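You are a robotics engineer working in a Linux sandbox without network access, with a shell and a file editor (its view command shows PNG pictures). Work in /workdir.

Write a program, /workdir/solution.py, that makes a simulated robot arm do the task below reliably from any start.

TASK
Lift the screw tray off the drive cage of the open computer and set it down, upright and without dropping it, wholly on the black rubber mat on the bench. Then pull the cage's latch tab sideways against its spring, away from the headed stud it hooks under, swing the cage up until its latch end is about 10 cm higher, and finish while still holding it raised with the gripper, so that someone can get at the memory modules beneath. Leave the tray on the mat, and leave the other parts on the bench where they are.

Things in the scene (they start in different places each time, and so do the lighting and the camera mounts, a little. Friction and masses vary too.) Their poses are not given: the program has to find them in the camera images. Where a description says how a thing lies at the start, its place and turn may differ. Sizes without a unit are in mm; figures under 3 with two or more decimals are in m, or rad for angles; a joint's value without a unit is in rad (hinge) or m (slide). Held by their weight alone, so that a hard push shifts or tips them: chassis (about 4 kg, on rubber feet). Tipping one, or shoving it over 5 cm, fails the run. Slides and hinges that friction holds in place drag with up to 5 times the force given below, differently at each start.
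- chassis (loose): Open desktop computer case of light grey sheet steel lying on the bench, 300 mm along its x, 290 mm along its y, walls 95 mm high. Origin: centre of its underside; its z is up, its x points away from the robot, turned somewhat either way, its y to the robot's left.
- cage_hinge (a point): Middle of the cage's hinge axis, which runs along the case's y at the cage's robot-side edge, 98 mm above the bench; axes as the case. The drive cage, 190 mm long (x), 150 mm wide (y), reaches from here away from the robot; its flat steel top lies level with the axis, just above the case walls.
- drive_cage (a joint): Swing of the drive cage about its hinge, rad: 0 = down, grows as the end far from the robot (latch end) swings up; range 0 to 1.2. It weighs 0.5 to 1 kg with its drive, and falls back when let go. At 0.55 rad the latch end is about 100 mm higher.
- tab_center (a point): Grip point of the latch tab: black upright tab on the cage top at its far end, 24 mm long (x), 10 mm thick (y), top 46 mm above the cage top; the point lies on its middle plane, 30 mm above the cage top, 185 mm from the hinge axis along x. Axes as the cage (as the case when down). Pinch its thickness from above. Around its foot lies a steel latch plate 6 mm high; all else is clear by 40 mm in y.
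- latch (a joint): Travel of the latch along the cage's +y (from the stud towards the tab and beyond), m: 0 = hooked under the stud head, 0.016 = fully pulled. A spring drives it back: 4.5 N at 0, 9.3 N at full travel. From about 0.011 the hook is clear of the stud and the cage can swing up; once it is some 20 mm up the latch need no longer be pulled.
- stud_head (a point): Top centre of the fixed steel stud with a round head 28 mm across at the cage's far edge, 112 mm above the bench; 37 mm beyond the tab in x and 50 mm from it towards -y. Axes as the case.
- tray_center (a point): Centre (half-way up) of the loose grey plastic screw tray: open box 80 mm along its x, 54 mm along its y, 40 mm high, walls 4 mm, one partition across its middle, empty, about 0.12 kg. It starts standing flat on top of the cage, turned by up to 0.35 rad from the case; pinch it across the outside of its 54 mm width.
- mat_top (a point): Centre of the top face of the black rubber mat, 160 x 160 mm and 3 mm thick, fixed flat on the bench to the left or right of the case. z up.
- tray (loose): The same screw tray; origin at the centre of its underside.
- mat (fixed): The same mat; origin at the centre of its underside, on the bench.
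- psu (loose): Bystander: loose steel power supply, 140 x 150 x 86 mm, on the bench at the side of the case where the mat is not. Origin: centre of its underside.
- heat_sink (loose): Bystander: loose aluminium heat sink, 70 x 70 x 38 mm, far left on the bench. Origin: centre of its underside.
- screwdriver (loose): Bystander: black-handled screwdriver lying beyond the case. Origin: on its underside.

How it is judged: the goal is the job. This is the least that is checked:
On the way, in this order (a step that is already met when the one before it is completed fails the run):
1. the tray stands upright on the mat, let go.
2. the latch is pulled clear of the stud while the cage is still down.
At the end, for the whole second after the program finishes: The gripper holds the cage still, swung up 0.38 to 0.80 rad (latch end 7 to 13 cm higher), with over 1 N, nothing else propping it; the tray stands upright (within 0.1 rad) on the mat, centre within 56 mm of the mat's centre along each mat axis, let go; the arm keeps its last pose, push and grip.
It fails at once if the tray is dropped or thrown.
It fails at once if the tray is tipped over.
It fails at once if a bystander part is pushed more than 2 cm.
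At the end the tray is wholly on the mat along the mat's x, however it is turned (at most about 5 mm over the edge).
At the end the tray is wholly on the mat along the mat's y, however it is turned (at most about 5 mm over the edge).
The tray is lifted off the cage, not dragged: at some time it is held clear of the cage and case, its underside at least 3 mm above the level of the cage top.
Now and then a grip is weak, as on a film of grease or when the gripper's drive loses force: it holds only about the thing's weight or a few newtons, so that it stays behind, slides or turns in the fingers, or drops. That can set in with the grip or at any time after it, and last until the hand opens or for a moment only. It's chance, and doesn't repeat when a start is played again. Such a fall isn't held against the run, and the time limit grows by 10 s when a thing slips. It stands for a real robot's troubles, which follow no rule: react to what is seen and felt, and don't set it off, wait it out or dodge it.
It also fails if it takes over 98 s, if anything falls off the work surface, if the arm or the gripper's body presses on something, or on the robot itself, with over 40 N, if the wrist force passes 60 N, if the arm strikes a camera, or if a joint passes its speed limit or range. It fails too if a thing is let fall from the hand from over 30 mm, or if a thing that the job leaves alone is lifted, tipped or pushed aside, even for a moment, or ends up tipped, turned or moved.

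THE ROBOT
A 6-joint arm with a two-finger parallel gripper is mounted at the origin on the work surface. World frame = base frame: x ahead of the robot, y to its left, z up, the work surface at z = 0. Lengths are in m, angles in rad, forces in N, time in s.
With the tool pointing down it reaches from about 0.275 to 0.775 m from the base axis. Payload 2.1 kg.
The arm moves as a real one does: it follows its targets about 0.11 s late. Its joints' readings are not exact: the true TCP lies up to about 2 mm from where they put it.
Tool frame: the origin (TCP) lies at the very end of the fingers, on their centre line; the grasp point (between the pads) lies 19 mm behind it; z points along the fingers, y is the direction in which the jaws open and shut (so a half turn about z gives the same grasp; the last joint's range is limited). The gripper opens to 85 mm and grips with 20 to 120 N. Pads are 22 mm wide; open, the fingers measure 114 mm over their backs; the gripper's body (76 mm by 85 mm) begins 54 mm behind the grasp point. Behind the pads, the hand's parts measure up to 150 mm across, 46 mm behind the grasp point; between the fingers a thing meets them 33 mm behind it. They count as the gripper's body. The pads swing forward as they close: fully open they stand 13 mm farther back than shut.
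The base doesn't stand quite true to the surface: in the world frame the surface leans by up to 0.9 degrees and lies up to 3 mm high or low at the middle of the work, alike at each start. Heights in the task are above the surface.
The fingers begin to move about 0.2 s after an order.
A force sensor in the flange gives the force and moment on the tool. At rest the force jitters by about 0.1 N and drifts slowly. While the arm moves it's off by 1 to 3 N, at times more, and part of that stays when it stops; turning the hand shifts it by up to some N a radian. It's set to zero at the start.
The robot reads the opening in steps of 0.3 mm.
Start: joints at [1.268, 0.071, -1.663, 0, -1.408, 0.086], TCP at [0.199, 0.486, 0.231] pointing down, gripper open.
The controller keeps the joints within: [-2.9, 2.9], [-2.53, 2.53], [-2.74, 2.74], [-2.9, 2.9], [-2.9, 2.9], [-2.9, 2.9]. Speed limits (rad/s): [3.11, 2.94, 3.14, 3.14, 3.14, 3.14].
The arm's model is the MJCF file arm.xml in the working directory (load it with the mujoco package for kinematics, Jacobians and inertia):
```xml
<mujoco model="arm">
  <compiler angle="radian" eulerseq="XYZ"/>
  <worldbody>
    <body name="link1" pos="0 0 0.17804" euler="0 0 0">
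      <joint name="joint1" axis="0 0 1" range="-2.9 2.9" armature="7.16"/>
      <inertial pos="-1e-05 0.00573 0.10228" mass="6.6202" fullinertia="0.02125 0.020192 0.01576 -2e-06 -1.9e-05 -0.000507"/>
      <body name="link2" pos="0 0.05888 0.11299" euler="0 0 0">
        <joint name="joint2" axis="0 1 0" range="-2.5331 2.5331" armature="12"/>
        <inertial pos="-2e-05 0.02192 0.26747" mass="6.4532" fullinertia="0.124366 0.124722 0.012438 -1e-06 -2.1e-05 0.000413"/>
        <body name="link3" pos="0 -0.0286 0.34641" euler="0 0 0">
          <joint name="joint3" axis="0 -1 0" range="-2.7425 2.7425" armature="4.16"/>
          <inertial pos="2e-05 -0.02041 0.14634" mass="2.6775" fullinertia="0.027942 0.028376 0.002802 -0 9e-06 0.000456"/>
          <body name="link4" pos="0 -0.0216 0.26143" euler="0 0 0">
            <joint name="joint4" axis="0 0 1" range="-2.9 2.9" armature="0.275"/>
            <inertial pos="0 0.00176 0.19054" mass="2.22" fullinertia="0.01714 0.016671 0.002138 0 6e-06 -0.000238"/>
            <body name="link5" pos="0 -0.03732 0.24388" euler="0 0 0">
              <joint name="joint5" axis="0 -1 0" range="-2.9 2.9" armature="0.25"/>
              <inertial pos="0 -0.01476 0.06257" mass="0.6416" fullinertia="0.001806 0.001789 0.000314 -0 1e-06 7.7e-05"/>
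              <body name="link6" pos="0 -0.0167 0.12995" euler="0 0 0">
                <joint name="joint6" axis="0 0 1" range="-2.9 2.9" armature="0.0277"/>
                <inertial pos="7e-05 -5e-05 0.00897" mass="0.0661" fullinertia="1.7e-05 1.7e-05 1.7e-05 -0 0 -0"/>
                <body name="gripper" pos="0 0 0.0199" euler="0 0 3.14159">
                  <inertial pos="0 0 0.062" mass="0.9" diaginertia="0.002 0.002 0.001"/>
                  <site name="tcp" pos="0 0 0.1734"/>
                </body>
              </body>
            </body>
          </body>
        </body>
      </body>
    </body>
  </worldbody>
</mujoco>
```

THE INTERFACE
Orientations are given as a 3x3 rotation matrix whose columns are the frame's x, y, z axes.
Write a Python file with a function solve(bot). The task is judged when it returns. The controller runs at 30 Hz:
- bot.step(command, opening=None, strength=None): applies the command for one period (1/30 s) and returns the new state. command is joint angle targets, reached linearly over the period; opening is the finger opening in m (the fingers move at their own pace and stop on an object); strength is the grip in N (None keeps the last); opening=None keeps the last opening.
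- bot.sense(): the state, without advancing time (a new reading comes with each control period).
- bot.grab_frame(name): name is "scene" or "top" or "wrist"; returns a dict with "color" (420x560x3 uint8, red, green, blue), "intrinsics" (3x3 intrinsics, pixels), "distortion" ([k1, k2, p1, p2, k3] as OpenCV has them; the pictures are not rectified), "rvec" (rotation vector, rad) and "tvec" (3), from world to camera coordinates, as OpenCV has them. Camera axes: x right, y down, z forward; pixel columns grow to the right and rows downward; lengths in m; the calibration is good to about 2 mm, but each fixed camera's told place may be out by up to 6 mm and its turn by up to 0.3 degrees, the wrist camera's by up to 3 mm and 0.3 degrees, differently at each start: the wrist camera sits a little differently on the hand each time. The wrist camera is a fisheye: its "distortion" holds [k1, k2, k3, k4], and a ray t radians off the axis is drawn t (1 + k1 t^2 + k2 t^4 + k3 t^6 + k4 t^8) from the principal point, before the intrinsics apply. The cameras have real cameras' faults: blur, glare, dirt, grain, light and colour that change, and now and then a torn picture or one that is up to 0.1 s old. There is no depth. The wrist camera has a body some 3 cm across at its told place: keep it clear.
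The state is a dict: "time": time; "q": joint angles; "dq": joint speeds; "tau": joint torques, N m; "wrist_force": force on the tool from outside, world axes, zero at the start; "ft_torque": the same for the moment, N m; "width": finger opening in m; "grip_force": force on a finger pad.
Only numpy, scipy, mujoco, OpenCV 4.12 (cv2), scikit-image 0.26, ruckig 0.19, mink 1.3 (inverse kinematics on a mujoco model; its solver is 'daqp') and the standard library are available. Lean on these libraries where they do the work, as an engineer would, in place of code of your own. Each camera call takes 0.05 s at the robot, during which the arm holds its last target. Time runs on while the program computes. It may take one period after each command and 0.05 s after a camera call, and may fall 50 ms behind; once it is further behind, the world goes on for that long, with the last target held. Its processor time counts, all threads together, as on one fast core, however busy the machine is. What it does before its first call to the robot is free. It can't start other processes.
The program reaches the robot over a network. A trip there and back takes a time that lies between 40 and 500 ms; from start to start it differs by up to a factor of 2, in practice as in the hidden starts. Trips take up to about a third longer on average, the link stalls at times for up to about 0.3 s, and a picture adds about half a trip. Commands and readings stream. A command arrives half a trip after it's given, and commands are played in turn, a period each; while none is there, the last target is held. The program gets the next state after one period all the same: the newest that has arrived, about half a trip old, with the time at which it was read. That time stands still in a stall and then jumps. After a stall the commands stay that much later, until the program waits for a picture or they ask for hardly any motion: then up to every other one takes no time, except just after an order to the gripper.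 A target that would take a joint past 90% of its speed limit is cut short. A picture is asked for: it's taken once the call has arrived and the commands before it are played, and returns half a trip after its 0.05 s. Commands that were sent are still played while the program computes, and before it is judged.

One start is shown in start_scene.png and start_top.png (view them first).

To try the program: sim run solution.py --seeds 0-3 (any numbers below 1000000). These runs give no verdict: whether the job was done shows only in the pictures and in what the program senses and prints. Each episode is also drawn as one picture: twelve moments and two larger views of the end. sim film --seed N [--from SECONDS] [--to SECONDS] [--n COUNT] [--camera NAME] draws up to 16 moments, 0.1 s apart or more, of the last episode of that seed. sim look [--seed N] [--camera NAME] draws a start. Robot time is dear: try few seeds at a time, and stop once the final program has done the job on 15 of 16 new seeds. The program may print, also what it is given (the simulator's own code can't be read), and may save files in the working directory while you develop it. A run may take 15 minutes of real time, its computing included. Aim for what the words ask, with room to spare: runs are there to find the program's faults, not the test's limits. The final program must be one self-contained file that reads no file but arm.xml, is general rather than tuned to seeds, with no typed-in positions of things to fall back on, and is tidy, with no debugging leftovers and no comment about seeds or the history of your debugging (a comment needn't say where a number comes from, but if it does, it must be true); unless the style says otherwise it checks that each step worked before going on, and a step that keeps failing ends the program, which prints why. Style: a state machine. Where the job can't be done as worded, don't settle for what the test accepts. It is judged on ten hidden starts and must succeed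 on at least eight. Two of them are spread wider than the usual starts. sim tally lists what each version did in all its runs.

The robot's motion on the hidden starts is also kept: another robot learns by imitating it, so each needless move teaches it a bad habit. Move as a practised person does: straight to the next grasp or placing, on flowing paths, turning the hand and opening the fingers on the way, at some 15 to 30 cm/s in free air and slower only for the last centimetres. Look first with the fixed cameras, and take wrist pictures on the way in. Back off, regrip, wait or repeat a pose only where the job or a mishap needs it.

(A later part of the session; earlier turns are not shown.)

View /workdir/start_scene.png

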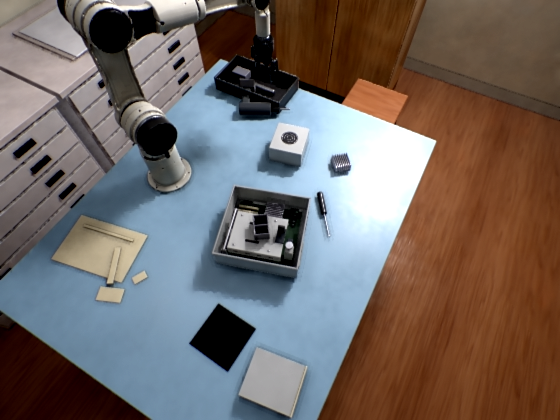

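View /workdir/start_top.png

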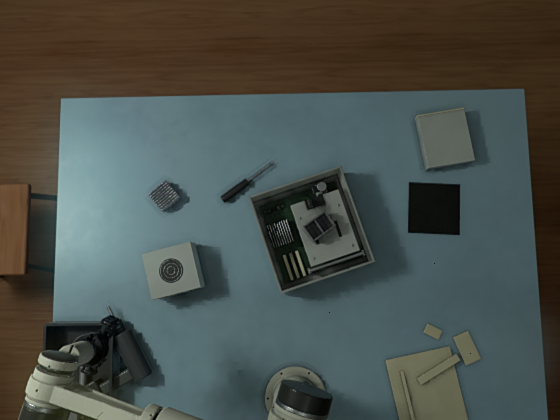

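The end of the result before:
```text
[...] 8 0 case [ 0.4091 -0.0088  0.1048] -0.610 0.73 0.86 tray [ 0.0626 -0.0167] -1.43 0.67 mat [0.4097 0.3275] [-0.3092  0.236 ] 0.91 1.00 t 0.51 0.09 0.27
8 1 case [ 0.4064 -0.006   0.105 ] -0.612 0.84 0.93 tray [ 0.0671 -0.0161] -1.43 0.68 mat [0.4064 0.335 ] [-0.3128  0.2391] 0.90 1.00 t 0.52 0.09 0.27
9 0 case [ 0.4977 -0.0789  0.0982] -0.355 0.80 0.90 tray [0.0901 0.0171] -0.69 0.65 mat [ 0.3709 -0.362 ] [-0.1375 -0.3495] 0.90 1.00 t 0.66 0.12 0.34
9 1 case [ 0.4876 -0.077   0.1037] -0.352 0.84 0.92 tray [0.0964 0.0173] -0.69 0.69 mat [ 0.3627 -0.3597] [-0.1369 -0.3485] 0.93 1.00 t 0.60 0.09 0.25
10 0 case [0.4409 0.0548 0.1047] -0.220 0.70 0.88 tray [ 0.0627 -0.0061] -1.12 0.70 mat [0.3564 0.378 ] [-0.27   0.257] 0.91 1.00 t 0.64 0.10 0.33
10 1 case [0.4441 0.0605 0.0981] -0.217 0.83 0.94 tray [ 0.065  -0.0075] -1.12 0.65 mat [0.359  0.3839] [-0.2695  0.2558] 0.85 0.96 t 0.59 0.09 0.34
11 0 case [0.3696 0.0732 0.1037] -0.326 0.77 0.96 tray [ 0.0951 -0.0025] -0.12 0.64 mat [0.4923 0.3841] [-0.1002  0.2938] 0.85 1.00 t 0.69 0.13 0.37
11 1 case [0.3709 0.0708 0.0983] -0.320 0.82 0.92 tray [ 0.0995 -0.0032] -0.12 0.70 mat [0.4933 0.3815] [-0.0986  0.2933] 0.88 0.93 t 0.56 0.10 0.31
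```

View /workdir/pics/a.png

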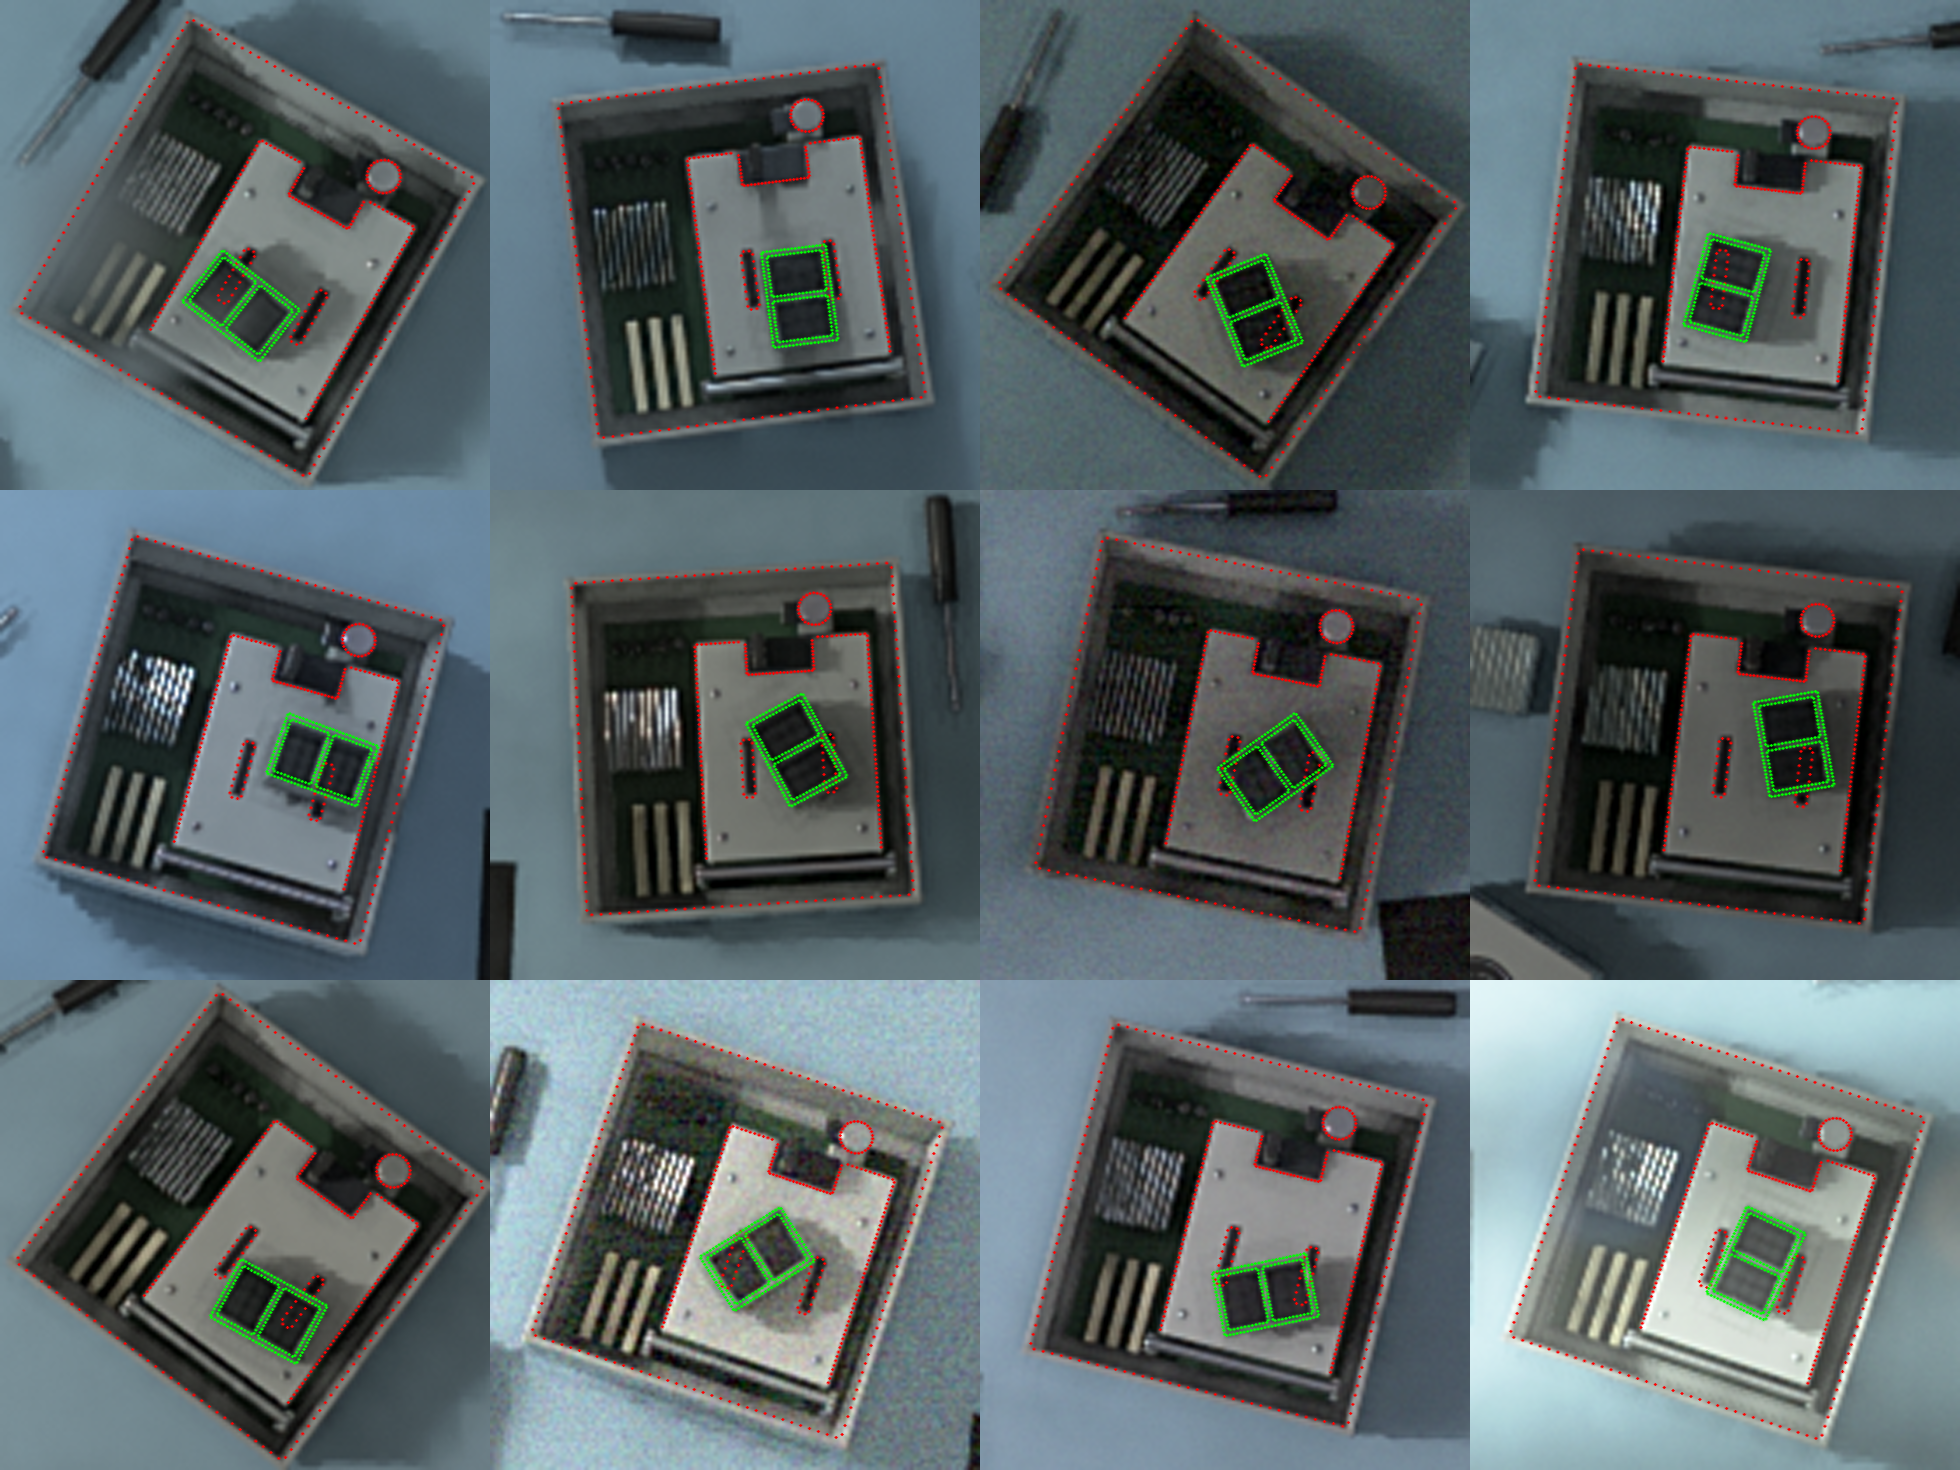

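```bash
cd /workdir; python - <<'E'
s=open('dev/vision.py').read()
a=s.index("            start = d / spread");b=s.index("        edges = edges_at(d)\n")
s=s[:a]+'''            scaled = d / spread
            offset = base - slopes @ scaled
            for _ in range(8):  # reweighted least squares with Cauchy weights
                weighted = slopes.T / (1 + ((offset + slopes @ scaled) / (reach / 4)) ** 2)
                scaled = np.linalg.solve(weighted @ slopes + np.eye(len(d)), -weighted @ offset)
            d = scaled * spread
'''+s[b:]
s=s.replace("from scipy.optimize import least_squares\n","").replace(" * [1, 1, 1, 1, 1, 1, 1]","")
s=s.replace('''        field = (np.dstack([c, s, c * c - s * s, 2 * c * s]) * strength[..., None]).astype(np.float32)
''','''        channels = 2 if model[:, 6].all() else 4  # edges of either polarity are compared by the doubled angle
        field = (np.dstack([c, s, c * c - s * s, 2 * c * s][:channels]) * strength[..., None]).astype(np.float32)
''').replace("cv2.matchTemplate(field, kernel, cv2","cv2.matchTemplate(field, kernel[..., :channels], cv2")
open('dev/vision.py','w').write(s)
E
cat > dev/t2.py <<'E'
from t1 import *
import mujoco
m=mujoco.MjModel.from_xml_path('arm.xml');dd=mujoco.MjData(m)
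def fk(q):
    dd.qpos[:]=q;mujoco.mj_kinematics(m,dd);return Pose(dd.site_xpos[0].copy(),dd.site_xmat[0].reshape(3,3).copy())
if __name__=='__main__':
 L=[];M=np.vstack([CAGE_EDGES,CASE_EDGES])
 feats={'L':line((.2,.075,0),(.012,.075,0),1),'R':line((.012,-.075,0),(.2,-.075,0),1),'far':line((.2,-.075,0),(.2,-.03,0),1),'pL':line((.198,.031,.006),(.17,.031,.006),-1,.002),'pR':line((.17,-.027,.006),(.198,-.027,.006),-1,.002),'pN':line((.17,.008,.006),(.17,-.027,.006),-1,.002),
 'rimF':line((.262,-.1,-.003),(.262,.18,-.003),-1),'rimL':line((.262,.18,-.003),(0,.18,-.003),-1),'rimR':line((0,-.1,-.003),(.262,-.1,-.003),-1),'tabL':line((.197,.024,.046),(.173,.024,.046),0,.002),'tabR':line((.173,.014,.046),(.197,.014,.046),0,.002),'tabN':line((.173,.024,.046),(.173,.014,.046),-1,.001)}
 print(list(feats))
 for i in range(4):
  o=W(i);x,y,a=o['case']
  for k in (2,3,4,5):
    _,f,s=o['f'][k];t=time.process_time();hand=fk(s['q']);v=View(f,hand,s['width']);off=Pose.of(-CASE_CENTRE)
    c,sc=v.search(placed(M,off),np.array([x,y,.098]),.03,a+np.arange(-.06,.061,.02),.002)
    h,su=v.refine(M,c@off,[.01,.01,.005,.01,.01,.05])
    r=[]
    for n,e in feats.items():
        E=placed(e,h);tg,ac,fo,_=v.match(E,3,True);px=v.project(E[:,:3]);nn=np.cross([0,0,1],E[:,3:6]);g=((v.project(E[:,:3]+.001*nn)-px)*ac).sum(1)
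        r.append(np.median((((tg-px)*ac).sum(1)/g)[fo]) if fo.sum()>3 else np.nan)
    st,_=v.refine(CASE_EDGES[:28],h,[.01,.01,1e-5,1e-5,1e-5,1e-5])
    d,sp=v.fit(lambda d:placed(pad_edges(s['width']),hand@Pose.of(d)),[.003,.003,.003],(6,3,2),False)
    print(i,k,h.p,Rotation.from_matrix(h.R).as_euler('ZYX'),'%.2f %.2f'%(sc,su),np.round(r,1),(h.inverse()@st).p[:2]*1000,'pad',np.round(d*1000,1),'%.2f'%sp)
    if k in(3,4) and i<3:
      oo=np.array([140,60]);im=cv2.resize(f['color'][60:330,140:410],None,fx=2.6,fy=2.6,interpolation=cv2.INTER_CUBIC)
      draw(im,v,placed(M,h),(255,0,0),2.6,oo);draw(im,v,placed(pad_edges(s['width']),hand@Pose.of(d)),(255,255,0),2.6,oo)
      for n in ('tabL','tabR','tabN'): draw(im,v,placed(feats[n],h),(0,255,255),2.6,oo)
      if k==3:
        tr,s2=v.search(TRAY_EDGES,h([.09,0,0]),.06,np.arange(0,np.pi,.1),.002);tr,s3=v.refine(TRAY_EDGES,tr,[.005,.005,.002,.003,.003,.1],(3,2));print('tray',s2,s3,tr.p)
        draw(im,v,placed(TRAY_EDGES,tr),(0,255,0),2.6,oo)
      L.append(im)
 cv2.imwrite('pics/a.png',grid(L,3)[...,::-1])
E
python dev/t2.py
```

View /workdir/pics/a.png

```text
['L', 'R', 'far', 'pL', 'pR', 'pN', 'rimF', 'rimL', 'rimR', 'tabL', 'tabR', 'tabN']
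0 2 [0.4363 0.0121 0.1023] [-0.1001  0.0193  0.0162] 0.63 0.81 [ 0.4  0.  -0.1 -1.   1.1  0.1  0.4 -0.5  3.8 -0.5  1.7 -0.1] [0.5056 0.4611] pad [-1.1  0.1  5.6] 0.33
0 3 [0.4363 0.0115 0.1017] [-0.0993  0.0162  0.017 ] 0.47 0.76 [ 0.1 -0.2 -0.  -1.1  1.4 -0.1  0.5 -0.4  3.3 -0.9  0.4 -0.4] [0.6041 0.399 ] pad [ 0.8  3.  -2.5] 0.46
tray 0.6445848345756531 0.5977011494252874 [0.5185 0.0326 0.0991]
0 4 [0.4355 0.0121 0.0999] [-0.0943  0.0021  0.0082] 0.31 0.70 [ 0.6 -0.7 -0.8 -0.6  0.5  0.6  0.7 -0.3 -0.7 -1.6 -0.   2.4] [ 1.6921 -0.2481] pad [4.  3.  0.1] 0.21
0 5 [0.4356 0.0129 0.0992] [-0.0962  0.001   0.0087] 0.32 0.74 [ 0.6 -0.8 -1.2 -0.3  0.5  0.6  0.2 -0.6  3.5 -2.   0.6  nan] [ 1.5019 -0.3536] pad [ 0.  -0.6 -0. ] 0.37
1 2 [ 0.4141 -0.1185  0.1   ] [0.0961 0.0101 0.0114] 0.64 0.86 [ 0.3  0.1 -0.3 -1.7  1.8 -0.5  0.5 -0.4 -0.3 -0.2  0.5 -0.2] [0.5773 0.3508] pad [-1.2  1.1 -0.5] 0.27
1 3 [ 0.4142 -0.1189  0.0999] [0.0964 0.0104 0.0129] 0.57 0.80 [ 0.3  0.1 -0.1 -1.6  1.7 -1.4  0.6 -0.3 -0.6 -0.4  0.  -0.5] [0.285  0.0042] pad [ 0.4  1.4 -0.7] 0.17
tray 0.6626375317573547 0.6855670103092784 [ 0.4839 -0.1148  0.1008]
1 4 [ 0.4137 -0.1186  0.0989] [ 0.1028 -0.0006 -0.    ] 0.38 0.73 [ 0.8 -0.1 -1.1 -0.8  1.   0.5  1.  -0.3 -0.5  0.9  0.5  1.6] [ 0.7178 -0.9663] pad [ 1.6  0.6 -1.4] 0.15
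1 5 [ 0.4138 -0.1186  0.0987] [ 0.1036 -0.0001  0.0007] 0.35 0.73 [ 0.6 -0.1 -0.8 -0.6  1.2 -3.6  1.3 -0.4 -0.7  1.1  1.   1.6] [ 0.6764 -0.7091] pad [3.2 0.1 1.2] 0.31
2 2 [ 0.4396 -0.0387  0.1005] [-0.6211  0.0224  0.0102] 0.60 0.84 [ 0.3 -0.   0.  -1.5  1.4  0.   0.6 -0.4 -0.  -1.1  1.7 -0.4] [0.4097 0.4126] pad [-2.  -2.1 -1. ] 0.23
2 3 [ 0.4395 -0.0388  0.1002] [-0.6216  0.0198  0.0096] 0.52 0.82 [ 0.1 -0.   0.  -1.2  1.6  0.1  0.6 -0.4 -0.7 -0.9  1.9 -0.1] [0.4915 0.427 ] pad [ 0.  -3.2  1.5] 0.35
tray 0.6640225648880005 0.6808510638297872 [ 0.4994 -0.0926  0.0972]
2 4 [ 0.4396 -0.0364  0.0945] [-0.6219  0.0029  0.017 ] 0.32 0.69 [ 0.4 -2.4 -0.7 -0.4  0.5  0.6  0.4 -0.4  3.4  0.7 -0.   1.5] [ 1.2153 -0.6614] pad [ 4.1 -1.1 -0.7] 0.17
2 5 [ 0.4397 -0.0366  0.0952] [-0.6207  0.0042  0.0141] 0.34 0.69 [ 0.3 -2.  -0.6 -0.4  0.5  0.6  0.6 -0.5  2.8 -1.  -0.2  nan] [ 1.093  -0.5292] pad [ 1.1 -0.6  0.4] 0.35
3 2 [ 0.4535 -0.0136  0.1018] [-0.5352  0.0193  0.0124] 0.61 0.89 [ 0.3 -0.  -0.1 -1.5 -3.  -0.   0.6 -0.4 -0.8 -1.1  1.4  0.1] [-0.0911  0.7784] pad [-3.1  1.1  3.3] 0.33
3 3 [ 0.4535 -0.014   0.1013] [-0.5359  0.0174  0.0132] 0.52 0.82 [ 0.  -0.1 -0.  -1.6  1.  -0.   0.7 -0.4 -0.7 -0.6  1.7 -0.1] [0.252 1.002] pad [-2.6 -1.5  1.1] 0.35
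3 4 [ 0.4537 -0.0144  0.0999] [-0.5253 -0.0011 -0.0058] 0.35 0.65 [ 1.2 -0.1 -0.2 -0.1  0.5  0.5  1.7 -0.3 -0.3  1.4 -0.9  2.3] [-0.757  -1.2608] pad [ 2.8 -1.4  0.4] 0.15
3 5 [ 0.4534 -0.014   0.0991] [-0.5278 -0.0009  0.0019] 0.36 0.72 [ 0.5 -0.2 -0.2 -1.   1.   0.7  1.7 -0.5 -0.8  0.7 -0.7  nan] [-0.5745 -0.3542] pad [-0.   0.1 -0. ] 0.35
```

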